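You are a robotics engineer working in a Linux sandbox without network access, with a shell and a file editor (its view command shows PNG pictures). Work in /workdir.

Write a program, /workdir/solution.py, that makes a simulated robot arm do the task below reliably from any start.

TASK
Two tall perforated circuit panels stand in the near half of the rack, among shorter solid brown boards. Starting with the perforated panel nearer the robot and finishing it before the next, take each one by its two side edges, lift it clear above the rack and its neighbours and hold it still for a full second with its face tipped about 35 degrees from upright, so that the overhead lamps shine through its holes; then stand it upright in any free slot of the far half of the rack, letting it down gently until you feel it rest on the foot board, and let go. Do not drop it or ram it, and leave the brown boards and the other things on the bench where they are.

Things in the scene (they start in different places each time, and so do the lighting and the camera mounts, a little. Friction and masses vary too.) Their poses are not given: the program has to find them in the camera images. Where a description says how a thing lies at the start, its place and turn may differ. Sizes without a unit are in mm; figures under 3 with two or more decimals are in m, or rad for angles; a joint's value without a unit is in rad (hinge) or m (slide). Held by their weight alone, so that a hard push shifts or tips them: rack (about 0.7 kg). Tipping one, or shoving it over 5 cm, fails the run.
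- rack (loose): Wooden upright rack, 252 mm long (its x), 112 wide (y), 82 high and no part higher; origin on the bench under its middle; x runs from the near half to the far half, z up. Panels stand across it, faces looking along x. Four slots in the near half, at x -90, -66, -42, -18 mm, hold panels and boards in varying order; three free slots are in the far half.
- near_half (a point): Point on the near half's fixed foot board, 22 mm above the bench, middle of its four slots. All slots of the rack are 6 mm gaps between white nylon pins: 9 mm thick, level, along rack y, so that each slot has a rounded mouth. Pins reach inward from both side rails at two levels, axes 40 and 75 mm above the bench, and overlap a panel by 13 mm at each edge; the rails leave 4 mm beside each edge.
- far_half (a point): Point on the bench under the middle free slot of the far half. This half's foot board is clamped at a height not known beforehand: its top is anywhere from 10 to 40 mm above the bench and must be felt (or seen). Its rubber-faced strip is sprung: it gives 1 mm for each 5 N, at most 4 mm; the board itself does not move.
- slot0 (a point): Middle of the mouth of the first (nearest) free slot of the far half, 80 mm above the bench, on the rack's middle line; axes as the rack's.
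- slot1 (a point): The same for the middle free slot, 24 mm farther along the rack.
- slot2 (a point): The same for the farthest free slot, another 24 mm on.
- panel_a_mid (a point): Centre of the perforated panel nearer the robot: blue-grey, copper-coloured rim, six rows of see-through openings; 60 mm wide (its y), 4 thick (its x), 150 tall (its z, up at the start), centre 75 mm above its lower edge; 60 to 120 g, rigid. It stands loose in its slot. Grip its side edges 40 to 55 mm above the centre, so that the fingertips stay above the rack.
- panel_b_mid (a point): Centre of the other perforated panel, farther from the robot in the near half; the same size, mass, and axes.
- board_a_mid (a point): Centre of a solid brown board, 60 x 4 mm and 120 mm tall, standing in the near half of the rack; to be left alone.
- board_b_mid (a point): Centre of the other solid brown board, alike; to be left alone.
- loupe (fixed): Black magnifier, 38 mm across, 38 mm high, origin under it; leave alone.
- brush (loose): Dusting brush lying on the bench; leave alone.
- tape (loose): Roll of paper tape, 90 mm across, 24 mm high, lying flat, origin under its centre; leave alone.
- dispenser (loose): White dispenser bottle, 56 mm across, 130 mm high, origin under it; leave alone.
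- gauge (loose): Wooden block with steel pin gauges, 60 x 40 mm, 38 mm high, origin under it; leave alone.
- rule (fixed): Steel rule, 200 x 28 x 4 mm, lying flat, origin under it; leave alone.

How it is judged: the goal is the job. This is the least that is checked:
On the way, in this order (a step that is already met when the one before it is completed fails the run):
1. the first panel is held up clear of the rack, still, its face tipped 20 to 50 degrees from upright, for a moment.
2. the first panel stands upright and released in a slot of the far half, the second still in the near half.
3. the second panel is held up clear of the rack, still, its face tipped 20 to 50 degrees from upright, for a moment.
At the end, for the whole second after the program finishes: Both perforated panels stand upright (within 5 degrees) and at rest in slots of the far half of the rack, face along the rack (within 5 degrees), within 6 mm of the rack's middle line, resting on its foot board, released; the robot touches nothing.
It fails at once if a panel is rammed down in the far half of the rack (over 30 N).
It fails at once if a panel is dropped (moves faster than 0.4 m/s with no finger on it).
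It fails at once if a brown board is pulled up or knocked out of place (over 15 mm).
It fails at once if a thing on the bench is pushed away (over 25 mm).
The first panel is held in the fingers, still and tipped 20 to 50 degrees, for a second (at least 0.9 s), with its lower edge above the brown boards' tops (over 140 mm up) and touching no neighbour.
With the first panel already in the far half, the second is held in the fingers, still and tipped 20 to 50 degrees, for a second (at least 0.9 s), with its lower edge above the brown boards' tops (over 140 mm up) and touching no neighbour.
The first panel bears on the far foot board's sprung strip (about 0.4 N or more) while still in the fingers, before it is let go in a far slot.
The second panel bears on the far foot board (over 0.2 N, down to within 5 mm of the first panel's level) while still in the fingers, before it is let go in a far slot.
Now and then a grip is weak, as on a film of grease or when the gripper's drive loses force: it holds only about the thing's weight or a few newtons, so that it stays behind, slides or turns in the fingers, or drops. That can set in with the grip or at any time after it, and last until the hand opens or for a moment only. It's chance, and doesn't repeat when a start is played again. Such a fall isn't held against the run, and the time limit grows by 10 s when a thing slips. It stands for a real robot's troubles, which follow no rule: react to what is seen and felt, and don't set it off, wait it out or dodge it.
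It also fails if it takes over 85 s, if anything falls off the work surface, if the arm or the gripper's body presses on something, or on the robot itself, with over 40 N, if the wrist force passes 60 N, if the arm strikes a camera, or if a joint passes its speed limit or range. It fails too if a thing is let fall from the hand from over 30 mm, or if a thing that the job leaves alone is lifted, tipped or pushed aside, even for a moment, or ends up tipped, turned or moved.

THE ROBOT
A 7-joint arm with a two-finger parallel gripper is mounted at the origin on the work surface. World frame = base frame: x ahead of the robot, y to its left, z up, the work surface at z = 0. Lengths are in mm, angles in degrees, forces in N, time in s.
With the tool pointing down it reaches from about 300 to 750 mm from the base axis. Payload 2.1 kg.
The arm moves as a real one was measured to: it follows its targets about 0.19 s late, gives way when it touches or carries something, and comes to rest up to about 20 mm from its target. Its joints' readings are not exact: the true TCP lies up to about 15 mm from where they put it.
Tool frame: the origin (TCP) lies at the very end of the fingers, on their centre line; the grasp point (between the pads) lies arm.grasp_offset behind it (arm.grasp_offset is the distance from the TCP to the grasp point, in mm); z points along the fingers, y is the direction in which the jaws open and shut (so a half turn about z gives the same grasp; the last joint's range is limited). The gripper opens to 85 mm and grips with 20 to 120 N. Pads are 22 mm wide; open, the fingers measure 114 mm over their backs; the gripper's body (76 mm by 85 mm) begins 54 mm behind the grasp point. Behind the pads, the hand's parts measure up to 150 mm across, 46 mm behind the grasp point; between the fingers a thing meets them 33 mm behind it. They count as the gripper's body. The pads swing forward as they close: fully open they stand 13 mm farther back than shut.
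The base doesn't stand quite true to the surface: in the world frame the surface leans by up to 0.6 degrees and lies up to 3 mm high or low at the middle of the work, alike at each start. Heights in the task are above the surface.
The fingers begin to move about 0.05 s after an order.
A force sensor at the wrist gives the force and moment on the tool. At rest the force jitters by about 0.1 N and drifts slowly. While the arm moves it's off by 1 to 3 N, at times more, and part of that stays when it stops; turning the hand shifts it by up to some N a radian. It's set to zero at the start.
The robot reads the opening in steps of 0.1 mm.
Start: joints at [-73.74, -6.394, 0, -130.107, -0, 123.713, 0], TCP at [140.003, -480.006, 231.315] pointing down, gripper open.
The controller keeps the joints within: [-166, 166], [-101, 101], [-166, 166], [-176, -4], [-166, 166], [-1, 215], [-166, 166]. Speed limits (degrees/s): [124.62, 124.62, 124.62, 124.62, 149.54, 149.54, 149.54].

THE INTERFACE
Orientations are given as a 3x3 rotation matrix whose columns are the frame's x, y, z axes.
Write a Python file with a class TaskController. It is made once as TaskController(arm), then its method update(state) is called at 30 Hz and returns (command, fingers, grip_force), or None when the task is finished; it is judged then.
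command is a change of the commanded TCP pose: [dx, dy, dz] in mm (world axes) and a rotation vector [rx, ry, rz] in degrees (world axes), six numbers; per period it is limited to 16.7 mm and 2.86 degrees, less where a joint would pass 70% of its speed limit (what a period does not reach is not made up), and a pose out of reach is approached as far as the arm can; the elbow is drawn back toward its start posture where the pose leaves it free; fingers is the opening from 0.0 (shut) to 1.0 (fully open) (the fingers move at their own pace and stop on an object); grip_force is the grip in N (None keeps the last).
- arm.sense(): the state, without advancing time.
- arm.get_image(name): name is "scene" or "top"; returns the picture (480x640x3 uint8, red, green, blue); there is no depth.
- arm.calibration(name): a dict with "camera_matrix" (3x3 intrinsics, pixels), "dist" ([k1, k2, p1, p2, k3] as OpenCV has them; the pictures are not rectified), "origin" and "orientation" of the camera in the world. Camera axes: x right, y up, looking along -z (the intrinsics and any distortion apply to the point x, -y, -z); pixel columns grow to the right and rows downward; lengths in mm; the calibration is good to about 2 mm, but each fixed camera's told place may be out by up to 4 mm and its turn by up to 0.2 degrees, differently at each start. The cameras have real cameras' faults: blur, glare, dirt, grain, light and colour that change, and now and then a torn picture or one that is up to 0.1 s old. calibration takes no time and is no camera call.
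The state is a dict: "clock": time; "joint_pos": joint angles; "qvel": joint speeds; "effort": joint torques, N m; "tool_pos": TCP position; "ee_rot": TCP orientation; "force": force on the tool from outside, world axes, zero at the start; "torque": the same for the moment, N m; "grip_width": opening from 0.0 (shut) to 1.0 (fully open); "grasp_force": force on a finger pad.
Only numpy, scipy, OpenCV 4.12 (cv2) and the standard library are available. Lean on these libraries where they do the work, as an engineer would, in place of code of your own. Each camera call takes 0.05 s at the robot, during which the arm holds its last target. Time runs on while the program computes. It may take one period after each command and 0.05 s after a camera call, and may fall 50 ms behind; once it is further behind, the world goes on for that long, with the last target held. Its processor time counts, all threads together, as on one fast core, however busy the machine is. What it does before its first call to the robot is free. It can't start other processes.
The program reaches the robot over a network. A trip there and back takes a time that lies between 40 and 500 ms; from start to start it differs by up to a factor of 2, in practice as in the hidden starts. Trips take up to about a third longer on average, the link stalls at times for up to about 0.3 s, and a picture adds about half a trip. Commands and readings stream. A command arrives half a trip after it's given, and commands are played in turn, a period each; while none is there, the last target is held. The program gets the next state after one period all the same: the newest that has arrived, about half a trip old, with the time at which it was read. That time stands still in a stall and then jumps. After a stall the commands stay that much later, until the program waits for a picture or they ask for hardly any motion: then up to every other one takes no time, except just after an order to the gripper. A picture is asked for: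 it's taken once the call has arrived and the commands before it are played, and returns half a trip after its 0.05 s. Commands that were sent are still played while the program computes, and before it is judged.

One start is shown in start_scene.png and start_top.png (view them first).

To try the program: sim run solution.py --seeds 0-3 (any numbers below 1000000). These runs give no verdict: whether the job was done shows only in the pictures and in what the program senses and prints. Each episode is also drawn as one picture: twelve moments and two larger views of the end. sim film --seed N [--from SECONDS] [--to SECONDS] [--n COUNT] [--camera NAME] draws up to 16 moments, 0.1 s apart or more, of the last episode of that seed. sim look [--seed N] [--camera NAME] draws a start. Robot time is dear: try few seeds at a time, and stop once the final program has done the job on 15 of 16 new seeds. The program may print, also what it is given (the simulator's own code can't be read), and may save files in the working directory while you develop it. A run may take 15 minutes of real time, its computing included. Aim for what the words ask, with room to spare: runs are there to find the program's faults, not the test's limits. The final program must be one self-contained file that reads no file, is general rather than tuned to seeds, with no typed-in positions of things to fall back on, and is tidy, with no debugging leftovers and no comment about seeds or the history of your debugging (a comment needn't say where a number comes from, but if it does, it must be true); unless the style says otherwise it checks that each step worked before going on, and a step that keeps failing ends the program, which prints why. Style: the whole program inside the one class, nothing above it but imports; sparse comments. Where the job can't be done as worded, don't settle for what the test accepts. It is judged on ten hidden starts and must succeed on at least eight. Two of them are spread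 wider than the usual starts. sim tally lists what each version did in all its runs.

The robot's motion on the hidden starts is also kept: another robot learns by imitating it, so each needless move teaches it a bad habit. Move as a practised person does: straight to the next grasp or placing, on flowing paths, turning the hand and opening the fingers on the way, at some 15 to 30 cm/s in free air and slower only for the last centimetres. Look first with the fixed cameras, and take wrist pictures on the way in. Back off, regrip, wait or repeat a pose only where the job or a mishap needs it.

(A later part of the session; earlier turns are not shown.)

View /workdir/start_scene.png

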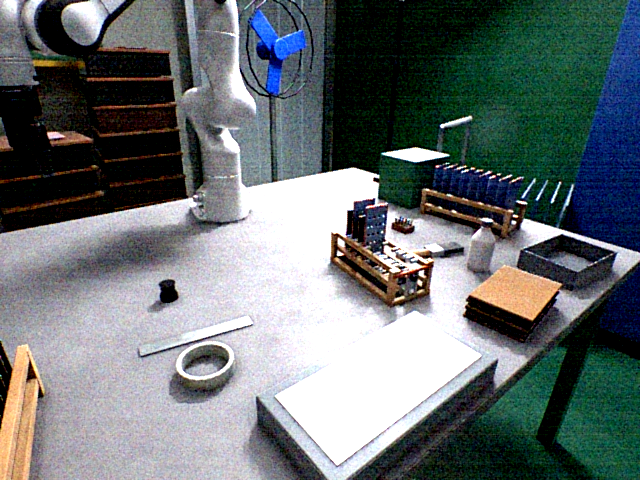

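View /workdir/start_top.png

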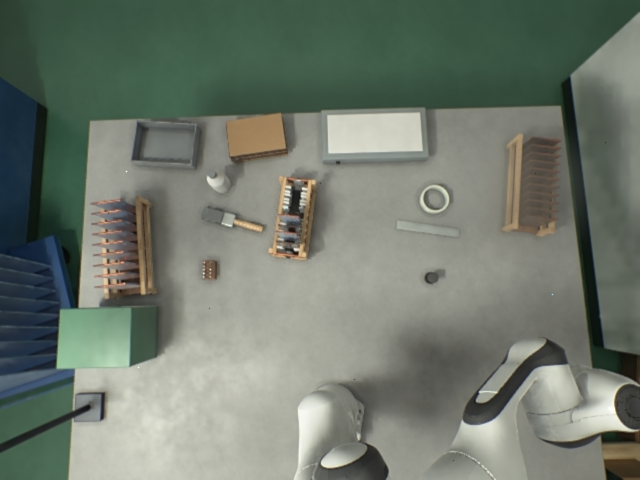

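```bash
cd /workdir && sed -n 315,560p solution.py
```

```bash
cd /workdir && sed -n 560,790p solution.py; wc solution.py
```

```bash
cd /workdir && python3 -c "
import pickle,numpy as np
np.set_printoptions(precision=1,suppress=True,linewidth=220)
d=pickle.load(open('data/r_28799.pkl','rb'))
for l in d['L'][330::12]:
  print('%.1f'%l['clock'],l['names'][2:],np.array(l['joint_pos']),l['trim'],np.array(l['tool_pos'])-l['target'][:3,3],np.array(l['force']),None if l['cmd'] is None else np.array(l['cmd']))
"
```

```text

    def _opening(self):
        return self.state["grip_width"] * self.FULL_OPENING

    def _holding(self):
        return abs(self._opening() - self.PANEL_WIDTH) < 5 and max(self.squeezes) > 0.1

    def _grip_is_weak(self):
        return self.state["grasp_force"] < 0.5 * self.GRIP_FORCE

    def _load(self):
        return np.mean(list(self.loads)[-3:], axis=0)

    def _force_guard(self, limit):
        zero = np.mean(self.loads, axis=0)
        return lambda: (self._load() - zero)[0, 2] > limit

    # ---- Motion ----

    def _move(self, *goals, tip=np.eye(4), speed=SPEED, overlap=0.5, stop=None, correct=True):
        """Takes a frame fixed to the hand through the goals, each leg blending into the next; false if stopped."""
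        start = self.target @ tip
        to_hand = np.linalg.inv(tip)
        legs, end, last = [], 0.0, 0.0
        for a, b in zip((start,) + goals, goals):
            leg = self._between(a, b)
            length = max(np.linalg.norm(leg[:3]), np.linalg.norm(self._between(a @ to_hand, b @ to_hand)[:3]))
            time = max(length / speed, np.linalg.norm(leg[3:]) / self.TURN_SPEED, np.sqrt(length / 130), 0.3)
            begin = max(end - min(overlap * last, 0.8 * time), 0.0)
            legs.append((leg, begin, time))
            end, last = begin + time, time
        for now in np.arange(self.DT, end + self.DT, self.DT):
            if stop and stop():
                return False
            pose = start
            for leg, begin, time in legs:
                u = np.clip((now - begin) / time, 0, 1)
                pose = self._shifted(pose, leg * u ** 3 * (10 - 15 * u + 6 * u * u))
            yield self._track(pose @ to_hand, correct)
        return True

    def _restart(self):
        self.target = self._hand()
        self.trail.extend([self.target] * self.trail.maxlen)

    def _settle(self, tolerance=12, stop=None, correct=True):
        """Waits, for a limited time, until the arm has come to rest at its target."""
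        recent = deque(maxlen=5)
        for _ in range(45):
            if stop and stop():
                return
            place = self._hand()[:3, 3]
            if not recent or self.state["clock"] > recent[-1][0]:
                recent.append((self.state["clock"], place))
            calm = len(recent) == recent.maxlen and np.linalg.norm(recent[0][1] - place) < 0.8
            if calm and np.abs(self.target[:3, 3] - place).max() < tolerance:
                return
            yield self._track(self.target, correct)

    def _pause(self, time, stop):
        for _ in range(round(time / self.DT)):
            if stop():
                return
            yield self._track(self.target, correct=False)

    def _track(self, target, correct=True):
        """The command that leads the soft arm to the target despite its damping and friction."""
        hand = self._hand()
        angles = self.state["joint_pos"]
        links = self._links(angles)
        flange = self._jacobian(links, self.FLANGE_Z)
        jacobian = self._jacobian(links, self.TCP_Z)
        inverse = np.linalg.pinv(jacobian)
        velocity = self._between(self.target, target) * self.TO_SI / self.DT
        speedup = inverse @ np.clip((velocity - self.velocity) / self.DT, -1.2, 1.2)
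        rates = inverse @ velocity
        rates -= (np.eye(7) - inverse @ jacobian)[:, 2] * self.ELBOW_RETURN * np.radians(angles[2])
        self.target, self.velocity = target, velocity
        self.trail.append(target)

        self.rub += rates * self.DT / np.radians(0.3)
        if correct:
            # The delay varies, so the error is taken from the nearest of the recent targets.
            errors = np.array([self._between(hand, past) for past in list(self.trail)[:-4]])
            error = errors[np.argmin(((errors * (1, 1, 1, 3, 3, 3)) ** 2).sum(axis=1))]
            travel = self._between(self.trail[-9], self.trail[-7]) * (1, 1, 1, 3, 3, 3)
            error = error / (1 + (np.linalg.norm(travel) / 10) ** 2)
            self.trim = np.clip(self.trim + 1.3 * self.DT * error, [-25] * 3 + [-4] * 3, [25] * 3 + [4] * 3)
            self.rub += 6 * self.DT * np.degrees(inverse @ (error * self.TO_SI))
        self.rub = np.clip(self.rub, -1, 1)

        stiffness = self.JOINT_STIFFNESS + flange.T @ self.TOOL_STIFFNESS @ flange
        damping = self.JOINT_DAMPING + flange.T @ self.TOOL_DAMPING @ flange
        inertia = self.JOINT_INERTIA + flange.T @ self.TOOL_INERTIA @ flange
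        torque = inertia @ speedup + 0.92 * damping @ rates + self.FRICTION * self.rub
        lead = jacobian @ np.linalg.solve(stiffness, torque) / self.TO_SI
        reading_error = self._between(hand, links[-1] @ self._pose((0, 0, self.TCP_Z)))
        command = self._between(self.sent, self._shifted(target, lead + self.trim + reading_error))
        joint_speed = np.degrees(np.abs(inverse @ (command * self.TO_SI))).max() / self.DT
        command /= max(1, np.linalg.norm(command[:3]) / 14, np.linalg.norm(command[3:]) / 2.3, joint_speed / 75)
        self.sent = self._shifted(self.sent, command)
        return command

    # ---- Geometry ----

    @staticmethod
    def _pose(place=(0, 0, 0), turn=(0, 0, 0)):
        pose = np.eye(4)
        pose[:3, :3] = cv2.Rodrigues(np.radians(turn, dtype=float))[0]
        pose[:3, 3] = place
        return pose

    @staticmethod
    def _between(a, b):
        return np.r_[b[:3, 3] - a[:3, 3], Rotation.from_matrix(b[:3, :3] @ a[:3, :3].T).as_rotvec(degrees=True)]

    @staticmethod
    def _apply(pose, points):
        return np.asarray(points) @ pose[:3, :3].T + pose[:3, 3]

    def _shifted(self, pose, change):
        moved = self._pose(turn=change[3:]) @ pose
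        moved[:3, 3] = pose[:3, 3] + change[:3]
        return moved

    def _raised(self, pose, height):
        return self._pose(self._rack()[:3, 2] * height) @ pose

    def _links(self, angles):
        frames = [np.eye(4)]
        for (a, d, alpha), angle in zip(self.LINKS, np.radians(angles)):
            ca, sa, c, s = np.cos(np.radians(alpha)), np.sin(np.radians(alpha)), np.cos(angle), np.sin(angle)
            frames.append(frames[-1] @ np.array(
                [[c, -s, 0, a], [s * ca, c * ca, -sa, -sa * d], [s * sa, c * sa, ca, ca * d], [0, 0, 0, 1]]))
        return np.array(frames[1:])

    def _jacobian(self, links, reach):
        axes, point = links[:, :3, 2], self._apply(links[-1], (0, 0, reach))
        return np.vstack([np.cross(axes, point - links[:, :3, 3]).T / 1000, axes.T])

    # ---- Estimates: each pose is a function of the filter's state ----

    def _rack(self, x=None):
        return self._pose(*np.split((self.x if x is None else x)[self.RACK], 2))

    def _hand(self, x=None):
        angles = self.state["joint_pos"] + (self.x if x is None else x)[self.JOINTS]
        return self._links(angles)[-1] @ self._pose((0, 0, self.TCP_Z))

    def _held(self, x=None):
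        along, depth, pitch, twist = (self.x if x is None else x)[self.HELD]
        return self._pose((along, 0, self.PAD_Z), (0, -pitch, 0)) @ self._pose((0, 0, depth), (0, 0, twist)) @ self.down

    def _panel(self, x=None):
        return self._hand(x) @ self._held(x)

    def _view(self, name, x=None):
        return np.linalg.inv(self._shifted(self.cameras[name]["pose"], (self.x if x is None else x)[self.CAMERA[name]]))

    def _in_rack(self, pose, x=None):
        return np.linalg.inv(self._rack(x)) @ pose

    def _tilt(self, pose, x=None):
        up = self._in_rack(pose, x)[:3, 2]
        return np.degrees(np.arctan2(-up[0], up[2]))

    def _observe(self, predict, seen, noise, gate=np.inf):
        """Kalman update; false, with nothing changed, if the observation is too unlikely."""
        expected = np.ravel(predict(self.x))
        slope = np.array([np.ravel(predict(self.x + step)) - expected for step in 0.01 * np.eye(len(self.x))]).T / 0.01
        spread = slope @ self.cov @ slope.T + np.diag(np.broadcast_to(np.square(noise), expected.shape))
        surprise = np.ravel(seen) - expected
        if surprise @ np.linalg.solve(spread, surprise) > gate ** 2:
            return False
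        gain = np.linalg.solve(spread, slope @ self.cov).T
        before = self._hand()
        self.x = self.x + gain @ surprise
        self.cov = self.cov - gain @ spread @ gain.T
        change = self._between(before, self._hand())
        self.target = self._shifted(self.target, change)
        self.trail.extend([self.target] * self.trail.maxlen)
        return True

    def _observe_pose(self, name, model, seen, points, noise, gate=5):
        def pixels(pose, x):
            return self._project(name, self._apply(self._view(name, x) @ pose, points))

        return self._observe(lambda x: pixels(model(x), x), pixels(seen, self.x), noise, gate)

    def _loosen(self, part, spread):
        self.cov[part, part] += np.diag(np.square(spread))

    def _note_grip(self):
        """The gripped panel still stands where it stood, which tells where it is in the hand."""
        def offsets(x):
            panel = np.linalg.inv(self._rack(x) @ self._stand(slot, foot)) @ self._panel(x)
            pins, edge = self._apply(panel, [(0, 0, 60 - foot), (0, 0, 0)])
            return pins[0], edge[2], np.degrees(panel[0, 2])

        (slot, foot), = self.source.items()
        self.gripped_width, self.unsure = self._opening(), slot not in self.NEAR_SLOTS
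        self.x[self.HELD] = 0, self.PANEL_HEIGHT - self.GRIP_DEPTH - self.PAD_Z, 0, 0
        self.cov[self.HELD] = self.cov[:, self.HELD] = 0
        self._loosen(self.HELD, (10, 10, 5, 0.3))
        self._observe(offsets, (0, 0, 0), (0.5, 0.3, 0.8))
        self.trim += self._between(self._hand(), self.target)
        self._restart()

    # ---- Looking ----

    def _picture(self, name):
        picture = self.arm.get_image(name).astype(np.float32)
        self.state = self.arm.sense()
        return picture

    def _survey(self):
        """Finds the rack and which of its slots hold the perforated panels."""
        for _ in range(self.TRIES):
            pictures = {name: self._picture(name) for name in self.CAMERA}
            if self._find_rack(pictures):
                self.backdrop = pictures["scene"]
                return
            self.x[:] = 0
            self.cov = np.diag(self.PRIOR ** 2)
        raise self.Failure("the rack and its panels could not be made out")

    def _find_rack(self, pictures):
        score, *place, yaw = self._search_rack(pictures["top"])
        if score < 0.4:
            return False
        self.x[self.RACK] = *place, 0, 0, 0, yaw
        self.standing, self.boards = {}, self.NEAR_SLOTS
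        poses = {"top": self._align("top", pictures["top"], self._rack_parts(), self._rack(), (5, 5, 0.1, 0.01, 0.01, 3))}
        poses["scene"] = self._align("scene", pictures["scene"], self._rack_parts(), poses["top"],
                                     (3, 3, 2, 0.01, 0.01, 0.3), blur=2.5)
        pairs = list(itertools.combinations(self.NEAR_SLOTS, 2))
        models = [self._rack_parts(dict.fromkeys(pair, self.NEAR_FOOT), set(self.NEAR_SLOTS) - set(pair)) for pair in pairs]
        misfit = sum(self._misfits(name, pictures[name], models, poses[name]) for name in poses)
        pair = pairs[np.argmin(misfit)]
        self.standing, self.boards = dict.fromkeys(pair, self.NEAR_FOOT), set(self.NEAR_SLOTS) - set(pair)
        return np.sort(misfit)[1] - misfit.min() > 15 and all(
            self._see_rack(name, pictures[name], poses[name]) for name in poses)

    def _search_rack(self, picture):
        """Matches the outline of the wooden frame on a plan of the arm's reach."""
        xs, ys = np.arange(200, 950, 4.0), np.arange(-500, 500, 4.0)
```

```text
        xs, ys = np.arange(200, 950, 4.0), np.arange(-500, 500, 4.0)
        plan = np.stack(np.meshgrid(xs, ys, [70.0], indexing="ij"), axis=-1)[:, :, 0]
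        colour = self._sample(picture, self._project("top", self._apply(self._view("top"), plan)))
        colour /= np.median(colour, axis=(0, 1)) + 1
        wood = np.clip((colour[..., 0] - colour[..., 2]) / (colour.mean(axis=2) + 0.3), 0, 0.3)
        half = 40
        grid = 4.0 * np.mgrid[-half:half + 1, -half:half + 1]
        found = []
        for yaw in range(-60, 61, 3):
            x, y = np.abs(np.tensordot(self._pose(turn=(0, 0, -yaw))[:2, :2], grid, 1))
            outline = (x < 122) & (y < 54) & ((y > 34) | (x > 114))
            _, score, _, (j, i) = cv2.minMaxLoc(cv2.matchTemplate(wood, np.float32(outline), cv2.TM_CCOEFF_NORMED))
            found.append((score, xs[i + half], ys[j + half], yaw))
        return max(found)

    def _see_rack(self, name, picture, guess=None, others=()):
        guess = self._rack() if guess is None else guess
        seen = self._align(name, picture, self._rack_parts(), guess, (2, 2, 1, 0.03, 0.03, 1), others)
        return self._observe_pose(name, self._rack, seen, [(-90, 0, 90), (90, 0, 60)], 0.3)

    def _follow_rack(self, picture, others=()):
        if not self._see_rack("scene", picture, others=others):
            self._loosen(self.RACK, (3, 3, 0, 0, 0, 1.5))
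            self._see_rack("scene", picture, others=others)

    def _find_panel(self, picture, places, others):
        """The (slot, foot) at which a further panel best explains the picture, if any does."""
        models = [self._rack_parts(others)] + [self._rack_parts({**others, slot: foot}) for slot, foot in places]
        misfit = self._misfits("scene", picture, models, self._rack())
        return places[np.argmin(misfit[1:])] if misfit[1:].min() < misfit[0] - 60 else None

    def _check_standing(self, picture=None, remeasure=None):
        """Makes sure that the panels put into the far half stand there."""
        for slot in set(self.standing) & set(self.FAR_SLOTS):
            others = {other: foot for other, foot in self.standing.items() if other != slot}
            feet = range(self.LOWEST_FOOT, self.HIGHEST_FOOT + 1, 3) if slot == remeasure else [self.standing[slot]]
            for _ in range(self.TRIES):
                picture = self._picture("scene") if picture is None else picture
                place = self._find_panel(picture, [(slot, foot) for foot in feet], others)
                if place:
                    self.standing[slot] = place[1]
                    break
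                picture, feet = None, range(self.LOWEST_FOOT, self.HIGHEST_FOOT + 1, 3)
            else:
                raise self.Failure("a panel is not seen standing where it was put")

    def _look_at_hand(self):
        """Measures where the hand really is and returns the scene picture."""
        self._loosen(self.JOINTS, [0.03] * 7)
        cap = fingers = False
        for _ in range(self.TRIES):
            cap = cap or self._see_cap(self._picture("top"))
            if not fingers:
                scene = self._picture("scene")
                self._follow_rack(scene)
                fingers = self._see_fingers(scene)
            if cap and fingers:
                break
        if not (cap or fingers):
            raise self.Failure("the hand could not be made out")
        return scene

    def _see_cap(self, picture):
        """Finds the round dark cap on the wrist, which lies on the hand's axis."""
        cap = self._pose((0, 0, self.CAP_Z - self.TCP_Z))
        angles = np.linspace(0, 2 * np.pi, 48, endpoint=False)
        circle = np.c_[np.cos(angles), np.sin(angles), 0 * angles]

        def ring(radius, x):
            return self._project("top", self._apply(self._view("top", x) @ self._hand(x) @ cap, radius * circle))

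        inner, outer = ring(self.CAP_RADIUS - 2, self.x), ring(self.CAP_RADIUS + 2, self.x)
        grey = np.log(cv2.GaussianBlur(picture.mean(axis=2), (0, 0), 0.7) + 20)
        shift = np.zeros(2)
        for step in (1, 0.1):
            shifts = shift + step * np.mgrid[-14:15, -14:15].reshape(2, -1).T[:, None]
            contrast = np.tanh(2 * (self._sample(grey, outer + shifts) - self._sample(grey, inner + shifts))).mean(axis=1)
            shift = shifts[np.argmax(contrast), 0]
        return contrast.max() > 0.25 and self._observe(lambda x: ring(0, x)[0], ring(0, self.x)[0] + shift, 0.6, gate=5)

    def _see_fingers(self, picture):
        """Finds the black gripper by its silhouette against the backdrop."""
        parts, view, reach = self._hand_parts(), self._view("scene"), 12
        backdrop, placed = self._matched_backdrop(picture), view @ self._hand()
        window = self._window("scene", parts, self._hand(), reach + 2)
        image = picture[window]
        likeness = self._differs(image, backdrop[window]) - self._differs(image, np.percentile(image, 10, axis=(0, 1)))
        outline = np.float32(self._render("scene", self._placed(parts, placed), window, 1)[0] > 0)[reach:-reach, reach:-reach]
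        _, score, _, corner = cv2.minMaxLoc(cv2.matchTemplate(likeness, outline, cv2.TM_CCORR))
        if score < 0.05 * outline.sum():
            return False
        across = (np.array(corner) - reach) * placed[2, 3] / self.cameras["scene"]["matrix"][0, 0]
        guess = self._pose(across @ view[:2, :3]) @ self._hand()
        seen = self._align("scene", picture, parts, guess, (2, 2, 2, 0.3, 0.3, 0.3), backdrop=backdrop)
        return self._observe_pose("scene", self._hand, seen, [(0, 0, -60)], 0.4)

    def _look_at_panel(self, with_rack=False):
        """Measures the held panel, which a weak grip may have let slide or turn."""
        self._loosen(self.JOINTS, [0.03] * 7)
        carried = [(self.panel_boxes, np.eye(4))]
        for _ in range(2):
            picture = self._picture("scene")
            hand = self._placed(self._hand_parts(), self._hand())
            if with_rack:
                self._follow_rack(picture, hand + self._placed(carried, self._panel()))
            backdrop = self._matched_backdrop(picture)
            found = self._search_panel(picture, backdrop, hand)
            in_front = {slot: foot for slot, foot in self.standing.items() if slot > self._in_rack(found)[0, 3]}
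            others = hand + self._placed(self._standing_parts(in_front), self._rack())
            fits = [self._align("scene", picture, carried, guess, (3, 0.1, 3, 0.02, 2, 3), others, backdrop)
                    for guess in (self._panel(), found)]
            misfit = self._misfits("scene", picture, [self._placed(carried, fit) for fit in fits], np.eye(4), others, backdrop)
            seen = fits[np.argmin(misfit * (1, 1.03))]
            off_pads = self._apply(np.linalg.inv(seen) @ self._hand(), (0, 0, self.PAD_Z))[0]
            if abs(off_pads) < 13 and self._note_panel(seen):
                self._renew_backdrop(picture, backdrop, hand + self._placed(carried, seen))
                return
        print("The held panel could not be made out; going by feel.")

    def _note_panel(self, seen):
        """Updates the estimates, allowing for as small a slip as explains the panel's pose."""
        def features(pose, x):
            pixels = self._project("scene", self._apply(self._view("scene", x) @ pose, [(0, 0, 10), (0, 0, 120)]))
            return np.r_[pixels.ravel(), np.degrees(pose[:3, 1] @ seen[:3, 0])]

        for slip in ((0.2, 0.3, 0.5, 0.4), (1, 2, 4, 5), (4, 15, 20, 10))[self.unsure:]:
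            self._loosen(self.HELD, slip)
            if self._observe(lambda x: features(self._panel(x), x), features(seen, self.x), (0.45, 0.7, 0.7, 0.8, 1.6), gate=3.7):
                self.gripped_width, self.unsure = self._opening(), False
                return True
        return False

    def _search_panel(self, picture, backdrop, hand):
        """Tries the ways in which the panel can hang in the fingers against what changed in the picture."""
        changed, x = self._changes(picture, backdrop, hand), self.x.copy()
        x[self.HELD][1:3] = self.PANEL_HEIGHT - self.GRIP_DEPTH - self.PAD_Z, 0
        for grid in (np.mgrid[-4:5:4, -9:37:3, -44:45:2, :1], np.mgrid[-4:5:2, -3:4:1.5, -3:4, -18:19:3]):
            held = x[self.HELD] + grid.reshape(4, -1).T
            along, depth, (pitch, twist) = held[:, :1], held[:, 1:2], np.radians(held[:, 2:].T[..., None])
            y, z = np.array([(32, -31, 32, -31), (0, 0, self.PANEL_HEIGHT, self.PANEL_HEIGHT)])
            out, down = -y * np.sin(twist), depth - z
            corners = np.dstack([along + out * np.cos(pitch) - down * np.sin(pitch), y * np.cos(twist),
                                 self.PAD_Z + out * np.sin(pitch) + down * np.cos(pitch)])
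            score = self._match_quads(changed, self._apply(self._hand(), corners), (-0.06, -0.03, 1.03, 1.06))
            x[self.HELD] = held[np.argmax(score - 0.002 * np.abs(held - self.x[self.HELD]).sum(axis=1))]
        return self._panel(x)

    def _search_fallen(self, picture):
        """The pose of the likeliest panel that leans across the rack, judged by its upper part."""
        backdrop = self._matched_backdrop(picture)
        changed = self._changes(picture, backdrop, self._placed(self._hand_parts(), self._hand()))
        x, top, lean = np.mgrid[-130:131:4, 124:197:4, -40:41:5].reshape(3, -1, 1)
        y, down = np.array([(-32, 31, -32, 31), (55, 55, 0, 0)])
        corners = np.dstack([x - down * np.sin(np.radians(lean)), y + 0 * x, top - down * np.cos(np.radians(lean))])
        best = np.argmax(self._match_quads(changed, self._apply(self._rack(), corners), (1.08, 1.16)))
        guess = self._pose((x[best, 0], 0, top[best, 0]), (0, lean[best, 0], 0)) @ self._pose((0, 0, -self.PANEL_HEIGHT))
        return self._align("scene", picture, [(self.panel_boxes, np.eye(4))], self._rack() @ guess, (3, 0.1, 3, 0.02, 2, 0.5),
                           self._placed(self._rack_parts(), self._rack()), backdrop, blur=2)

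    def _changes(self, picture, backdrop, hand):
        """Positive where the picture differs from the backdrop; zero on the hand and the known panels."""
        panels = self._placed(self._standing_parts({**self.standing, **self.source}), self._rack())
        return np.where(self._silhouette(hand + panels, 1), 0, self._differs(picture, backdrop, 20) - 0.5)

    def _match_quads(self, changed, corners, ends):
        """Scores quadrilaterals for change inside them, and for none beside them or past their ends."""
        def mean(across, up):
            u, v = (grid.ravel() for grid in np.meshgrid(across, up))
            return self._sample(changed, np.c_[(1 - u) * (1 - v), u * (1 - v), (1 - u) * v, u * v] @ pixels).mean(axis=1)

        pixels = self._project("scene", self._apply(self._view("scene"), corners))
        width, length = np.linspace(0.06, 0.94, 8), np.linspace(0.03, 0.97, 22)
        return mean(width, length) - 0.5 * mean((-0.2, -0.08, 1.08, 1.2), length) - 0.3 * mean(width, ends)

    def _silhouette(self, parts, margin):
        window = self._window("scene", parts, np.eye(4), 2)
        mask = np.zeros((480, 640), np.uint8)
        mask[window] = self._render("scene", self._placed(parts, self._view("scene")), window, 1)[0] > 0
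        return cv2.dilate(mask, None, iterations=margin) > 0

    def _renew_backdrop(self, picture, backdrop, moving):
        """Brings the rack's part of the backdrop up to date, except where the moving parts hide it."""
        fresh = np.zeros((480, 640), bool)
        fresh[self._window("scene", self._rack_parts({**self.standing, **self.source}), self._rack(), 3)] = True
        fresh &= ~self._silhouette(moving, 4)
        self.backdrop = np.where(fresh[..., None], picture, backdrop)

    def _matched_backdrop(self, picture):
        """The first scene picture under the light of this one."""
        now, then = (cv2.resize(image, (32, 480), interpolation=cv2.INTER_AREA) + 20 for image in (picture, self.backdrop))
        gain = cv2.blur(np.median(now / then, axis=1, keepdims=True), (1, 9))
        return (self.backdrop + 20) * gain - 20

    @staticmethod
    def _differs(a, b, hue_weight=0):
        """From 0 to 1 for each pixel; a weight on hue keeps shadows from counting as much."""
        change = np.sqrt(np.maximum(a, 0) + 10) - np.sqrt(np.maximum(b, 0) + 10)
        squares = np.square(change).sum(axis=2)
        if hue_weight:
            squares = squares / 2 + hue_weight * np.var(cv2.blur(change, (3, 3)), axis=2)
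        return np.float32(squares / (squares + 6))

    # ---- Models: a part is (boxes, pose), a box is (material, low corner, high corner) ----

    def _frame_boxes(self):
        boxes = [(self.FOOT, -110, -32, 8, 110, 32, 22), (self.CLAMP, 98, -12, 10, 121, 12, 68)]
        for side in (1, -1):
            boxes += [(self.WOOD, 106 * end, 42 * side, 0, 120 * end, 56 * side, 82) for end in (1, -1)]
            boxes += [(self.WOOD, -120, 34 * side, 69, 120, 42 * side, 81),
                      (self.WOOD + 1, -120, 34 * side, 34, 120, 42 * side, 46),
                      (self.WOOD + 2, -106, 42 * side, 0, 106, 54 * side, 10),
                      (self.WOOD + 2, 108 * side, -42, 0, 119 * side, 42, 10),
                      (self.COPPER, 117.5 * side, -52, 69.5, 122.5 * side, 52, 74.5)]
            for slot, gap, level in itertools.product(self.NEAR_SLOTS + self.FAR_SLOTS, (-7.5, 7.5), (40, 75)):
                shade = self.PIN + 2 * (slot > 0) + (level > 50)
                boxes.append((shade, slot + gap - 4, 16.5 * side, level - 4, slot + gap + 4, 34 * side, level + 4))
        return boxes

    def _panel_boxes(self):
        boxes = [(self.RIM, -2, -30, z, 2, 30, z + 3.5) for z in (0, 146.5)]
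        boxes += [(self.RIM, -2, y, 3.5, 2, y + 3.5, 146.5) for y in (-30, 26.5)]
        below = 3.5
        for row in range(6):
            count, pitch, width = (4, 13.7, 7) if row % 2 else (5, 11, 5)
            holes = (np.arange(count) - (count - 1) / 2) * pitch
            shade, low, high = self.PANEL + row // 2, 22 + 20 * row, 27 + 20 * row
            webs = zip([-26.5, *holes + width / 2], [*holes - width / 2, 26.5])
            boxes += [(shade, -2, -26.5, below, 2, 26.5, low)] + [(shade, -2, a, low, 2, b, high) for a, b in webs]
            below = high
        return np.array(boxes + [(shade, -2, -26.5, below, 2, 26.5, 146.5)], float)

  948  5747 50789 solution.py
```

```text
13.1 ['_reach', '_move'] [  4.9  23.4   4.3 -78.3   4.5  84.8  21.4] [ 0.1  1.   3.2  0.4 -0.2  0.3] [-4.1  1.4 40.2] [0.  0.6 1.3] [-0.9 -0.4 -8.   0.1  0.5  0. ]
13.5 ['_reach', '_move'] [  3.4  37.7   4.3 -68.8   6.6  79.7  19.3] [-0.2  1.2  3.2  0.4 -0.2  0.3] [ 1.1 -3.6 40. ] [ 0.3  0.1 -0.5] [ 0.7  0.2 -2.  -0.  -0.1 -0. ]
13.9 ['_reach', '_settle'] [  3.3  40.4   4.3 -72.    6.6  84.8  18.6] [-0.2  1.7  3.3  0.5 -0.1  0.2] [ 1.3 -2.9 -1.9] [ 0.1 -0.1 -0.4] [-0.1  0.1  0.3 -0.   0.1  0. ]
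15.5 ['_reach', '_move'] [  3.3  40.4   4.3 -72.3   6.6  85.2  18.6] [-0.3  1.8  3.4  0.5 -0.1  0.2] [11.3 -5.1 13.1] [0.6 0.2 2. ] [-5.5  0.7 -6.1 -0.   0.2  0. ]
15.9 ['_reach', '_move'] [  3.6  38.6   4.4 -80.7   6.6  91.7  18.3] [-1.4  2.3  4.1  0.5  0.   0.2] [14.4 -6.8 15.7] [-0.1  0.4 -0.2] [ 1.   0.1  0.6  0.  -0.  -0. ]
16.3 ['_lift', '_close'] [  3.9  37.7   4.5 -85.2   6.7  95.3  18.2] [-2.   2.9  4.8  0.7  0.1  0.1] [ 2.9 -3.7 -3.1] [0.2 0.2 0.1] [-0. -0.  0. -0.  0.  0.]
16.7 ['_lift', '_close'] [  3.9  37.3   4.5 -85.5   6.9  95.3  18.2] [-2.   2.9  4.8  0.7  0.1  0.1] [ 2.7 -3.2 -0.2] [ 0.1  0.2 -0.1] [-0. -0.  0.  0.  0.  0.]
17.1 ['_lift', '_move'] [  3.9  37.3   4.5 -85.4   6.9  95.2  18.2] [-3.3  3.6  3.7  0.9  0.5 -0.1] [-14.6   1.  -30.5] [-0.5  0.3 -2.2] [ 3.9 -0.8  6.3 -0.1  0.  -0. ]
17.5 ['_lift', '_move'] [  3.5  40.5   4.5 -70.6   6.9  83.7  18.5] [-3.2  3.   3.6  0.8  0.5 -0.1] [-17.4   5.9 -36.4] [ 1.3  0.3 -0.8] [-0.5 -0.1  5.9 -0.  -0.  -0. ]
17.9 ['_lift', '_move'] [  3.2  45.4   4.5 -53.4   6.9  71.1  20.3] [-2.7  2.   3.2  0.7  0.5 -0.1] [ -1.2   0.6 -49.1] [ 0.2  0.3 -2. ] [-0.1 -0.   3.7 -0.   0.   0. ]
18.3 ['_lift', '_move'] [  3.8  52.2   3.4 -32.2   8.2  56.8  22.4] [-2.1  1.8  3.   0.6  0.4 -0. ] [  2.1  -3.2 -13.7] [-0.4  0.7 -0.9] [-1.4 -0.2  0.8 -0.1  0.   0.1]
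18.7 ['_lift', '_move'] [  4.7  62.1   0.7 -13.2  10.7  47.2  23.3] [ 0.5  3.3  4.   0.4 -0.3  0.3] [ 10.   -9.9 -17.2] [-0.3  0.4 -0.6] [ 0.3  0.2 -0.4 -0.1 -0.5 -0. ]
19.1 ['_lift', '_move'] [ 5.3 65.2 -0.2 -6.7 10.7 47.  23.5] [ 0.1  4.3  7.   0.  -2.1  0.3] [ 45.7 -12.7 -18.9] [-0.2 -0.1 -1.2] [-0.3  0.2 -0.1 -0.1 -0.6 -0. ]
19.5 ['_lift', '_move'] [ 6.5 65.2 -1.8 -5.1 10.7 50.9 23.5] [-8.9  5.1 10.3 -1.1 -4.   0.4] [87.9 -9.8 -2.4] [-0.2  0.5 -0.8] [-0.5  0.1 -0.1 -0.1 -0.6  0. ]
19.9 ['_lift', '_move'] [ 7.8 65.1 -3.8 -4.  10.5 55.  23.5] [-25.    5.4  11.3  -4.   -4.    0.5] [116.7  -3.5  11.3] [ 0.5  0.2 -1.1] [-0.8  0.1 -0.  -0.2 -0.5  0. ]
20.3 ['_show', '_settle'] [ 9.4 64.2 -5.6 -3.8  9.2 58.6 23.5] [-25.    4.2   3.   -4.   -4.    0.6] [134.9   2.6  23.9] [ 0.2 -0.1 -0.8] [-0.8  0.1 -0.1 -0.2 -0.5  0. ]
20.7 ['_show', '_settle'] [11.  63.5 -7.5 -3.7  7.8 62.2 23.5] [-25.    0.  -13.3  -4.   -4.    1. ] [151.8   8.8  35.3] [-0.  -0.2 -1.3] [-0.8  0.1 -0.4 -0.1 -0.5  0. ]
21.1 ['_show', '_settle'] [12.6 63.2 -9.2 -3.7  6.4 65.8 23.5] [-25.   -7.5 -25.   -4.   -4.    1.4] [169.   15.2  44.7] [ 0.3  0.4 -1. ] [-0.8 -0.  -0.5 -0.1 -0.5  0. ]
21.5 ['_show', '_settle'] [ 14.   63.1 -10.7  -3.7   5.1  69.6  23.5] [-25.  -18.2 -25.   -4.   -4.    1.8] [186.6  21.3  52.2] [-0.3 -0.1 -1.1] [-0.8 -0.2 -0.5 -0.1 -0.5  0. ]
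21.9 ['_show', '_pause'] [ 15.1  63.1 -12.1  -3.7   3.9  73.3  23.5] [-25.  -20.3 -25.   -4.   -4.    1.9] [203.2  26.1  60.8] [ 0.7  0.5 -0.9] [-0.7 -0.3 -0.5 -0.1 -0.5  0. ]
22.3 ['_show', '_pause'] [ 16.1  63.1 -13.5  -3.7   2.5  76.8  23.6] [-25.  -20.3 -25.   -4.   -4.    1.9] [219.   29.   70.7] [ 0.2  0.3 -1.4] [-0.7 -0.3 -0.5 -0.1 -0.5  0. ]
22.7 ['_show', '_pause'] [ 17.1  63.5 -15.   -3.8   1.   80.7  24.1] [-25.  -20.3 -25.   -4.   -4.    1.9] [236.4  32.8  77.8] [ 0.5  0.2 -1.1] [-0.7 -0.3 -0.5 -0.1 -0.5  0. ]
23.5 ['_show', '_settle'] [ 18.1  64.2 -16.5  -3.8  -0.5  85.1  24.9] [-25.  -25.  -25.   -2.7  -4.    2.6] [252.7  37.   80.8] [-0.  -0.1 -0.8] [-0.7 -0.4  0.1  0.1 -0.5  0.1]
23.9 ['_show', '_settle'] [ 18.2  64.8 -16.9  -3.9  -1.   90.5  25.2] [-25.  -25.  -25.   -1.6  -4.    3.4] [274.3  42.9  89.4] [-0.1  0.2 -1.1] [ 0.  -0.   0.   0.1  0.   0.1]
24.3 ['_show', '_settle'] [ 18.1  64.9 -16.9  -4.   -1.   92.1  25.2] [-25.  -25.  -25.   -0.5  -4.    3.9] [280.7  44.2  92.6] [ 0.2  0.4 -1.2] [ 0.  -0.  -0.   0.1  0.   0. ]
24.7 ['_show', '_settle'] [ 17.8  64.9 -16.8  -4.   -1.   92.4  25.2] [-25.  -25.  -25.    0.5  -4.    4. ] [282.6  41.   93.5] [ 0.1  0.2 -0.9] [-0.  -0.   0.   0.1  0.   0. ]
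25.1 ['_show', '_pause'] [ 17.5  64.9 -16.2  -4.   -1.   92.6  25.2] [-25. -25. -25.   1.  -4.   4.] [283.6  40.1  93.3] [ 0.1  0.1 -0.9] [ 0.1 -0.4  0.1 -0.1 -0.  -0.1]
25.5 ['_show', '_pause'] [ 17.4  64.9 -16.1  -4.   -0.9  92.7  25.2] [-25. -25. -25.   1.  -4.   4.] [284.1  39.4  93.3] [-0.1  0.1 -0.9] [-0. -0.  0.  0.  0. -0.]
25.9 ['_show', '_pause'] [ 17.4  64.9 -15.7  -4.   -0.9  92.7  25.2] [-25. -25. -25.   1.  -4.   4.] [283.9  40.8  92.8] [-0.2  0.2 -1. ] [-0. -0.  0.  0.  0. -0.]
26.7 ['_show', '_move'] [ 17.3  64.9 -14.4  -4.   -2.1  92.7  25.2] [-25.  -25.  -25.    1.1  -4.    4. ] [284.8  41.2  93.1] [-0.2  0.  -1. ] [-1.  -0.1  0.   0.1  0.8  0.1]
27.1 ['_show', '_settle'] [ 17.2  63.3 -12.9  -7.   -2.1  93.3  25.1] [-25.  -25.  -25.    1.2  -4.    4. ] [286.4  42.1  89.9] [-0.1 -0.2 -0.2] [ 0.  -0.1  0.  -0.1  0.   0.1]
27.5 ['_show', '_settle'] [ 17.2  63.3 -12.3  -7.   -2.3  93.3  24.6] [-25. -25. -25.   1.  -4.   4.] [285.9  44.8  89.4] [ 0.1 -0.2 -0.9] [ 0. -0. -0. -0. -0. -0.]
27.9 ['_show', '_settle'] [ 17.2  63.3 -11.7  -7.   -3.   93.3  24.3] [-25.  -25.  -25.    1.   -4.    3.8] [285.9  44.6  89.6] [-0.2 -0.3 -1.1] [ 0. -0. -0.  0.  0. -0.]
28.3 ['_show', '_settle'] [ 17.2  63.3 -11.2  -7.   -3.5  93.3  24.3] [-25.  -25.  -25.    1.   -4.    3.6] [285.9  44.7  89.8] [ 0.  -0.2 -1.2] [ 0. -0. -0.  0.  0. -0.]
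28.7 ['_show', '_pause'] [ 17.1  63.3 -10.9  -7.   -4.1  93.3  24.3] [-25.  -25.  -25.    1.   -4.    3.6] [286.1  43.6  90.2] [ 0.1 -0.3 -1.2] [-0.  0.  0.  0.  0. -0.]
29.1 ['_show', '_pause'] [ 17.1  63.3 -10.9  -7.   -5.   93.3  24.3] [-25.  -25.  -25.    1.   -4.    3.6] [286.8  39.5  91.2] [ 0.3 -0.  -1. ] [-0.  0.  0.  0. -0. -0.]
29.5 ['_show', '_pause'] [ 17.1  63.3 -10.6  -7.   -5.3  93.3  24.3] [-25.  -25.  -25.    1.   -4.    3.6] [286.8  39.5  91.3] [ 0.3 -0.2 -1. ] [-0.  0.  0.  0. -0. -0.]
30.2 ['_place', '_move'] [ 17.1  63.2 -10.   -7.   -5.6  93.3  24.3] [-25.  -25.  -25.    1.5  -4.    3.6] [286.9  41.3  91.1] [ 0.3  0.  -1.2] [ 0.1 -0.  -0.6  0.   0.  -0. ]
30.6 ['_place', '_move'] [ 17.   61.6  -9.1 -10.2  -5.6  94.8  24.3] [-25.  -25.  -25.    1.8  -4.    3.4] [275.1  44.9 112. ] [-0.6  0.3 -0.6] [ 0.2 -0.2 -0.9  0.   0.5 -0. ]
31.1 ['_place', '_move'] [ 17.2  54.5  -9.2 -23.3  -3.8  97.   24. ] [-25.  -25.  -25.    2.3  -3.8   3.3] [230.9  46.5 156.7] [-0.2  0.  -0.1] [-0.1 -0.1 -0.4  0.   0.2 -0. ]
31.5 ['_place', '_settle'] [ 17.2  54.   -9.6 -24.8  -2.8  95.4  23.6] [-25.  -25.  -25.    3.3  -2.4   3.1] [213.2  46.2 161.1] [-0.2  0.1 -1.2] [ 0.1 -0.  -0.1  0.   0.   0. ]
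31.9 ['_place', '_settle'] [ 17.2  54.   -9.7 -25.   -2.4  95.1  23.5] [-25.  -25.  -25.    4.    4.    2.6] [211.2  45.9 157.9] [ 0.  -0.1 -0.3] [ 0.1 -0.  -0.1  0.   0.   0. ]
32.3 ['_place', '_settle'] [ 17.2  54.   -9.8 -25.2  -2.2  94.8  23.3] [-25. -25. -25.   4.   4.   2.] [209.9  45.7 155.8] [ 0.3 -0.1 -0.7] [ 0.1 -0.  -0.1  0.   0.   0. ]
32.7 ['_place', '_settle'] [ 17.1  54.   -9.8 -25.3  -2.   94.5  23.2] [-25.  -25.  -25.    4.    4.    1.5] [208.8  44.7 154. ] [ 0.4  0.1 -0.7] [ 0.1 -0.  -0.1  0.   0.   0. ]
33.5 ['_place', '_move'] [ 17.   54.   -9.8 -25.4  -1.7  94.2  23.1] [-25.  -25.  -24.9   4.    4.    1.2] [ 1.2 -3.2 -1.4] [ 0.   0.2 -0.8] [ 0.1  0.   0.   0.   0.  -0. ]
33.9 ['_place', '_move'] [ 17.   54.   -9.8 -25.4  -1.7  94.2  23.1] [-24.9 -24.9 -24.8   4.    4.    1.2] [ 1.3 -3.1 -1.3] [-0.1  0.2 -1. ] [ 0.1  0.   0.   0.   0.  -0. ]
34.3 ['_place', '_move'] [ 16.9  54.   -9.8 -25.4  -1.7  94.2  23. ] [-24.9 -24.8 -24.6   4.    3.9   1.1] [ 1.7 -3.2 -1.1] [-0.1  0.3 -0.9] [ 0.1  0.   0.   0.   0.  -0. ]
34.7 ['_place', '_move'] [ 16.9  54.   -9.8 -25.4  -1.6  94.2  23. ] [-25.  -24.6 -24.5   3.9   3.9   1.1] [ 2.7 -3.1 -0.5] [ 0.1  0.3 -0.8] [ 0.1  0.   0.   0.   0.  -0. ]
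35.1 ['_place', '_move'] [ 16.9  54.   -9.8 -25.4  -1.6  94.2  23. ] [-25.  -24.4 -24.5   3.9   3.8   1.1] [ 4.4 -2.9  0.6] [-0.1  0.2 -0.9] [ 0.1  0.   0.   0.   0.  -0. ]
35.5 ['_place', '_move'] [ 16.9  54.   -9.8 -25.5  -1.6  94.2  23. ] [-25.  -24.3 -24.9   3.9   3.8   1.1] [ 6.8 -2.6  2.3] [ 0.1  0.3 -0.9] [ 0.1  0.   0.   0.   0.  -0. ]
35.9 ['_place', '_move'] [ 16.9  54.   -9.8 -25.5  -1.6  94.2  23. ] [-25.  -24.3 -25.    3.9   3.9   1.1] [10.1 -2.   4.6] [-0.   0.1 -0.7] [ 0.1  0.   0.   0.   0.  -0. ]
36.3 ['_place', '_move'] [ 16.8  54.   -9.8 -25.5  -1.5  94.2  22.9] [-25.  -24.5 -25.    3.9   4.    1. ] [14.3 -1.2  7.7] [-0.1  0.3 -0.8] [ 0.1  0.   0.   0.   0.  -0. ]
36.7 ['_place', '_move'] [ 16.8  54.   -9.8 -25.5  -1.5  94.2  22.9] [-25. -25. -25.   4.   4.   1.] [19.4 -0.3 11.4] [-0.1  0.3 -0.7] [ 0.1  0.   0.   0.   0.  -0. ]
37.1 ['_place', '_move'] [ 16.8  54.   -9.8 -25.5  -1.5  94.2  22.9] [-25.  -25.  -25.    4.    4.    0.9] [25.5  0.9 15.9] [-0.   0.2 -0.5] [ 0.1  0.   0.   0.   0.  -0. ]
37.5 ['_place', '_move'] [ 16.8  54.   -9.8 -25.5  -1.4  94.2  22.9] [-25.  -25.  -25.    4.    4.    0.8] [32.4  2.3 21. ] [-0.1  0.2 -0.6] [ 0.1  0.   0.   0.   0.  -0. ]
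37.9 ['_place', '_move'] [ 16.8  54.   -9.8 -25.6  -1.4  94.2  22.8] [-25.  -25.  -25.    4.    4.    0.7] [40.2  3.8 26.8] [-0.1  0.1 -0.6] [ 0.1  0.   0.   0.   0.  -0. ]
38.3 ['_place', '_move'] [ 16.7  54.   -9.8 -25.6  -1.4  94.2  22.8] [-25.  -25.  -25.    4.    4.    0.5] [48.7  5.6 33.2] [ 0.   0.  -0.6] [ 0.1  0.   0.   0.   0.  -0. ]
38.7 ['_place', '_move'] [ 16.7  54.   -9.8 -25.6  -1.3  94.2  22.8] [-25.  -25.  -25.    4.    4.    0.3] [57.9  7.4 40. ] [ 0.1  0.2 -0.7] [ 0.1  0.   0.   0.   0.  -0. ]
39.1 ['_place', '_move'] [ 16.7  54.   -9.8 -25.6  -1.3  94.2  22.8] [-25.  -25.  -25.    4.    4.    0.1] [67.6  9.4 47.3] [ 0.2  0.1 -0.7] [ 0.1  0.   0.   0.   0.  -0. ]
39.5 ['_place', '_move'] [ 16.7  54.   -9.8 -25.7  -1.3  94.2  22.8] [-25.  -25.  -25.    4.    4.   -0.1] [77.8 11.5 54.9] [ 0.3 -0.1 -0.8] [ 0.1  0.   0.   0.   0.  -0. ]
39.9 ['_place', '_move'] [ 16.7  54.   -9.8 -25.7  -1.3  94.2  22.7] [-25.  -25.  -25.    4.    4.   -0.4] [88.4 13.6 62.8] [ 0.2  0.2 -0.7] [ 0.1  0.   0.   0.   0.  -0. ]
40.3 ['_place', '_move'] [ 16.6  54.   -9.8 -25.7  -1.2  94.2  22.7] [-25.  -25.  -25.    4.    4.   -0.7] [99.1 15.8 70.8] [ 0.3 -0.1 -0.7] [ 0.1  0.   0.   0.   0.  -0. ]
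40.7 ['_place', '_move'] [ 16.6  54.   -9.8 -25.8  -1.2  94.2  22.7] [-25. -25. -25.   4.   4.  -1.] [109.9  18.   78.9] [ 0.1 -0.  -0.7] [ 0.1  0.  -0.   0.   0.  -0. ]
41.1 ['_place', '_move'] [ 16.6  54.   -9.8 -25.8  -1.2  94.2  22.7] [-25.  -25.  -25.    4.    4.   -1.4] [120.6  20.2  86.9] [ 0.2  0.1 -0.5] [ 0.1  0.  -0.   0.   0.  -0. ]
41.5 ['_place', '_move'] [ 16.6  54.   -9.8 -25.9  -1.1  94.2  22.7] [-25.  -25.  -25.    4.    4.   -1.8] [131.1  22.4  94.7] [ 0.1  0.1 -0.8] [ 0.1  0.  -0.   0.   0.  -0. ]
41.9 ['_place', '_move'] [ 16.5  54.   -9.8 -25.9  -1.1  94.2  22.7] [-25.  -25.  -25.    4.    4.   -2.2] [141.3  24.4 102.3] [ 0.2 -0.1 -0.9] [ 0.1  0.  -0.   0.   0.  -0. ]
42.3 ['_place', '_move'] [ 16.5  54.   -9.8 -26.   -1.   94.2  22.7] [-25.  -25.  -25.    4.    4.   -2.7] [151.   26.4 109.5] [ 0.1  0.1 -0.7] [ 0.1  0.  -0.   0.   0.  -0. ]
42.7 ['_place', '_move'] [ 16.5  54.   -9.8 -26.   -1.   94.2  22.7] [-25.  -25.  -25.    4.    4.   -3.1] [160.1  28.2 116.3] [ 0.2 -0.  -0.6] [ 0.1  0.  -0.   0.   0.  -0. ]
43.1 ['_place', '_move'] [ 16.5  54.   -9.8 -26.1  -1.   94.2  22.7] [-25.  -25.  -25.    4.    4.   -3.6] [168.6  29.9 122.5] [-0.  -0.  -0.9] [ 0.1  0.  -0.   0.   0.  -0. ]
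43.5 ['_place', '_move'] [ 16.4  54.   -9.8 -26.1  -0.9  94.2  22.7] [-25. -25. -25.   4.   4.  -4.] [176.3  31.4 128.1] [ 0.1  0.1 -0.8] [ 0.1  0.  -0.   0.   0.  -0. ]
43.9 ['_place', '_move'] [ 16.4  54.   -9.8 -26.2  -0.9  94.2  22.7] [-25. -25. -25.   4.   4.  -4.] [183.2  32.7 133.1] [ 0.1  0.2 -1.1] [ 0.1  0.  -0.   0.   0.  -0. ]
44.3 ['_place', '_move'] [ 16.4  54.   -9.8 -26.2  -0.8  94.2  22.7] [-25. -25. -25.   4.   4.  -4.] [189.2  33.8 137.3] [ 0.1  0.1 -1. ] [ 0.  0. -0.  0.  0. -0.]
44.7 ['_place', '_move'] [ 16.4  54.   -9.8 -26.3  -0.8  94.2  22.7] [-25. -25. -25.   4.   4.  -4.] [194.3  34.8 140.9] [ 0.2  0.2 -0.8] [ 0.  0. -0.  0.  0. -0.]
45.1 ['_place', '_move'] [ 16.3  54.   -9.8 -26.3  -0.7  94.2  22.7] [-25. -25. -25.   4.   4.  -4.] [198.5  35.5 143.7] [ 0.1 -0.  -0.8] [ 0. -0. -0.  0.  0. -0.]
45.5 ['_place', '_move'] [ 16.3  54.   -9.8 -26.4  -0.7  94.2  22.7] [-25. -25. -25.   4.   4.  -4.] [201.7  36.1 145.9] [ 0.2 -0.  -1. ] [ 0. -0. -0.  0.  0. -0.]
45.9 ['_place', '_move'] [ 16.3  54.   -9.8 -26.4  -0.7  94.2  22.7] [-25. -25. -25.   4.   4.  -4.] [204.1  36.4 147.4] [ 0.3 -0.  -1.1] [ 0. -0. -0.  0.  0. -0.]
46.3 ['_place', '_move'] [ 16.3  54.   -9.8 -26.5  -0.6  94.2  22.7] [-25. -25. -25.   4.   4.  -4.] [205.7  36.7 148.3] [ 0.3  0.2 -1. ] [ 0. -0. -0.  0.  0. -0.]
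46.7 ['_place', '_move'] [ 16.3  54.   -9.8 -26.5  -0.6  94.2  22.7] [-25. -25. -25.   4.   4.  -4.] [206.7  36.7 148.8] [ 0.1  0.1 -0.9] [ 0. -0. -0.  0.  0. -0.]
47.1 ['_place', '_move'] [ 16.3  54.   -9.8 -26.6  -0.6  94.2  22.7] [-25. -25. -25.   4.   4.  -4.] [207.1  36.7 148.8] [ 0.  -0.  -0.9] [ 0. -0. -0.  0.  0. -0.]
47.5 ['_place', '_move'] [ 16.2  54.   -9.8 -26.6  -0.6  94.2  22.7] [-25. -25. -25.   4.   4.  -4.] [207.2  36.6 148.6] [-0.1  0.  -1. ] [ 0. -0. -0.  0.  0. -0.]
47.9 ['_place', '_lower', '_lower'] [ 16.2  54.   -9.8 -26.6  -0.5  94.2  22.7] [-25. -25. -25.   4.   4.  -4.] [207.2  36.5 149.5] [ 0.1 -0.  -1. ] [ 0. -0. -0.  0.  0. -0.]
48.3 ['_place', '_lower', '_lower'] [ 16.2  54.   -9.8 -26.6  -0.5  94.2  22.7] [-25. -25. -25.   4.   4.  -4.] [207.2  36.4 151.7] [-0.  -0.1 -1.1] [ 0. -0. -0.  0.  0. -0.]
48.7 ['_place', '_lower', '_lower'] [ 16.2  54.   -9.8 -26.7  -0.5  94.2  22.7] [-25. -25. -25.   4.   4.  -4.] [207.1  36.3 153.9] [-0.  -0.2 -1.1] [ 0. -0. -0.  0.  0. -0.]
49.1 ['_place', '_lower', '_lower'] [ 16.2  54.   -9.8 -26.7  -0.5  94.2  22.7] [-25. -25. -25.   4.   4.  -4.] [207.1  36.3 156.2] [ 0.1 -0.1 -0.8] [ 0. -0. -0.  0.  0. -0.]
49.5 ['_place', '_lower', '_lower'] [ 16.2  54.   -9.8 -26.7  -0.5  94.2  22.7] [-25. -25. -25.   4.   4.  -4.] [207.1  36.2 158.5] [ 0.1 -0.2 -0.9] [ 0. -0. -0.  0.  0. -0.]
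49.9 ['_place', '_lower', '_lower'] [ 16.2  54.   -9.8 -26.7  -0.5  94.2  22.7] [-25. -25. -25.   4.   4.  -4.] [207.1  36.2 160.8] [ 0.1 -0.1 -0.8] [ 0.  0. -0.  0.  0. -0.]
50.3 ['_place', '_lower', '_lower'] [ 16.2  54.   -9.8 -26.7  -0.5  94.2  22.7] [-25. -25. -25.   4.   4.  -4.] [207.1  36.2 163.1] [ 0.1  0.1 -0.9] [ 0.  0. -0.  0.  0. -0.]
50.7 ['_place', '_lower', '_lower'] [ 16.2  54.   -9.8 -26.7  -0.5  94.2  22.7] [-25. -25. -25.   4.   4.  -4.] [207.1  36.1 165.4] [ 0.1  0.2 -0.9] [ 0.  0. -0.  0.  0. -0.]
51.1 ['_place', '_lower', '_lower'] [ 16.2  54.   -9.8 -26.7  -0.5  94.2  22.7] [-25. -25. -25.   4.   4.  -4.] [207.   36.1 167.7] [-0.   0.2 -0.8] [ 0.  0. -0.  0.  0. -0.]
51.5 ['_place', '_lower', '_lower'] [ 16.2  54.   -9.8 -26.7  -0.5  94.2  22.7] [-25. -25. -25.   4.   4.  -4.] [207.   36.1 170.1] [ 0.   0.1 -0.8] [ 0.  0. -0.  0. -0. -0.]
51.9 ['_place', '_lower', '_lower'] [ 16.2  54.   -9.8 -26.7  -0.5  94.2  22.7] [-25. -25. -25.   4.   4.  -4.] [207.   36.1 172.4] [ 0.1  0.1 -0.9] [ 0.  0. -0.  0. -0. -0.]
52.3 ['_place', '_lower', '_lower'] [ 16.2  54.   -9.8 -26.7  -0.5  94.2  22.7] [-25. -25. -25.   4.   4.  -4.] [207.   36.  174.8] [ 0.   0.  -0.8] [ 0.  0. -0.  0. -0. -0.]
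52.7 ['_place', '_lower', '_lower'] [ 16.2  54.   -9.8 -26.7  -0.5  94.2  22.7] [-25. -25. -25.   4.   4.  -4.] [207.   36.  177.2] [-0.   0.1 -0.7] [ 0.  0. -0.  0. -0.  0.]
53.1 ['_place', '_lower', '_lower'] [ 16.2  54.   -9.8 -26.7  -0.5  94.2  22.7] [-25. -25. -25.   4.   4.  -4.] [207.   36.  179.5] [ 0.1  0.1 -0.7] [ 0.  0. -0.  0. -0.  0.]
53.5 ['_place', '_lower', '_lower'] [ 16.2  54.   -9.8 -26.7  -0.5  94.2  22.7] [-25. -25. -25.   4.   4.  -4.] [207.   36.  181.9] [ 0.1  0.1 -0.8] [ 0.  0. -0.  0. -0.  0.]
53.9 ['_place', '_lower', '_lower'] [ 16.2  54.   -9.8 -26.7  -0.5  94.2  22.7] [-25. -25. -25.   4.   4.  -4.] [207.   36.  184.3] [ 0.1  0.2 -0.8] [ 0.  0. -0.  0. -0.  0.]
54.3 ['_place', '_lower', '_lower'] [ 16.2  54.   -9.8 -26.7  -0.5  94.2  22.7] [-25. -25. -25.   4.   4.  -4.] [207.   36.  186.7] [ 0.1  0.2 -0.8] [ 0.  0. -0.  0. -0.  0.]
54.7 ['_place', '_lower', '_lower'] [ 16.2  54.   -9.8 -26.7  -0.5  94.2  22.7] [-25. -25. -25.   4.   4.  -4.] [207.   36.  189.1] [ 0.1  0.1 -0.9] [ 0.  0. -0.  0. -0.  0.]
55.1 ['_place', '_lower', '_lower'] [ 16.2  54.   -9.8 -26.8  -0.5  94.2  22.7] [-25. -25. -25.   4.   4.  -4.] [207.   36.  191.4] [ 0.1  0.1 -0.8] [ 0.  0. -0.  0. -0.  0.]
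55.5 ['_place', '_lower', '_lower'] [ 16.2  54.   -9.8 -26.8  -0.5  94.2  22.7] [-25. -25. -25.   4.   4.  -4.] [207.   36.  193.8] [ 0.1  0.1 -0.9] [ 0.  0. -0.  0. -0.  0.]
55.9 ['_place', '_lower', '_lower'] [ 16.2  54.   -9.8 -26.8  -0.4  94.2  22.7] [-25. -25. -25.   4.   4.  -4.] [207.   36.  196.2] [ 0.1  0.1 -0.8] [ 0.  0. -0.  0. -0.  0.]
56.3 ['_place', '_lower', '_lower'] [ 16.2  54.   -9.8 -26.8  -0.4  94.2  22.7] [-25. -25. -25.   4.   4.  -4.] [207.   36.  198.6] [ 0.2  0.2 -0.8] [ 0.  0. -0.  0. -0.  0.]
56.7 ['_place', '_lower', '_lower'] [ 16.2  54.   -9.8 -26.8  -0.4  94.2  22.7] [-25. -25. -25.   4.   4.  -4.] [207.  36. 201.] [ 0.1  0.1 -0.9] [ 0.  0. -0.  0.  0.  0.]
57.1 ['_place', '_lower', '_lower'] [ 16.2  54.   -9.8 -26.8  -0.4  94.2  22.7] [-25. -25. -25.   4.   4.  -4.] [207.   36.1 203.4] [ 0.1  0.3 -0.8] [-0.  0. -0.  0.  0.  0.]
57.5 ['_place', '_lower', '_lower'] [ 16.2  54.   -9.8 -26.8  -0.4  94.2  22.7] [-25. -25. -25.   4.   4.  -4.] [206.9  36.1 205.8] [ 0.1  0.2 -0.9] [-0.  0. -0.  0.  0. -0.]
57.9 ['_place', '_lower', '_lower'] [ 16.2  54.   -9.8 -26.8  -0.4  94.2  22.7] [-25. -25. -25.   4.   4.  -4.] [206.9  36.1 208.1] [ 0.1  0.2 -0.9] [-0. -0. -0.  0.  0. -0.]
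58.3 ['_place', '_lower', '_lower'] [ 16.2  54.   -9.8 -26.8  -0.4  94.2  22.7] [-25. -25. -25.   4.   4.  -4.] [206.9  36.  210.5] [-0.   0.3 -0.8] [-0. -0. -0.  0.  0. -0.]
58.7 ['_place', '_lower', '_lower'] [ 16.2  54.   -9.8 -26.8  -0.4  94.2  22.7] [-25. -25. -25.   4.   4.  -4.] [206.9  36.  212.8] [ 0.1  0.2 -0.7] [-0. -0. -0.  0.  0. -0.]
59.1 ['_place', '_lower', '_lower'] [ 16.2  54.   -9.8 -26.8  -0.4  94.2  22.7] [-25. -25. -25.   4.   4.  -4.] [206.9  36.  215.1] [ 0.1  0.2 -0.8] [-0. -0. -0.  0.  0. -0.]
59.5 ['_place', '_lower', '_lower'] [ 16.2  54.   -9.8 -26.8  -0.4  94.2  22.7] [-25. -25. -25.   4.   4.  -4.] [206.9  36.  217.4] [ 0.2  0.3 -0.7] [-0. -0. -0.  0.  0. -0.]
```

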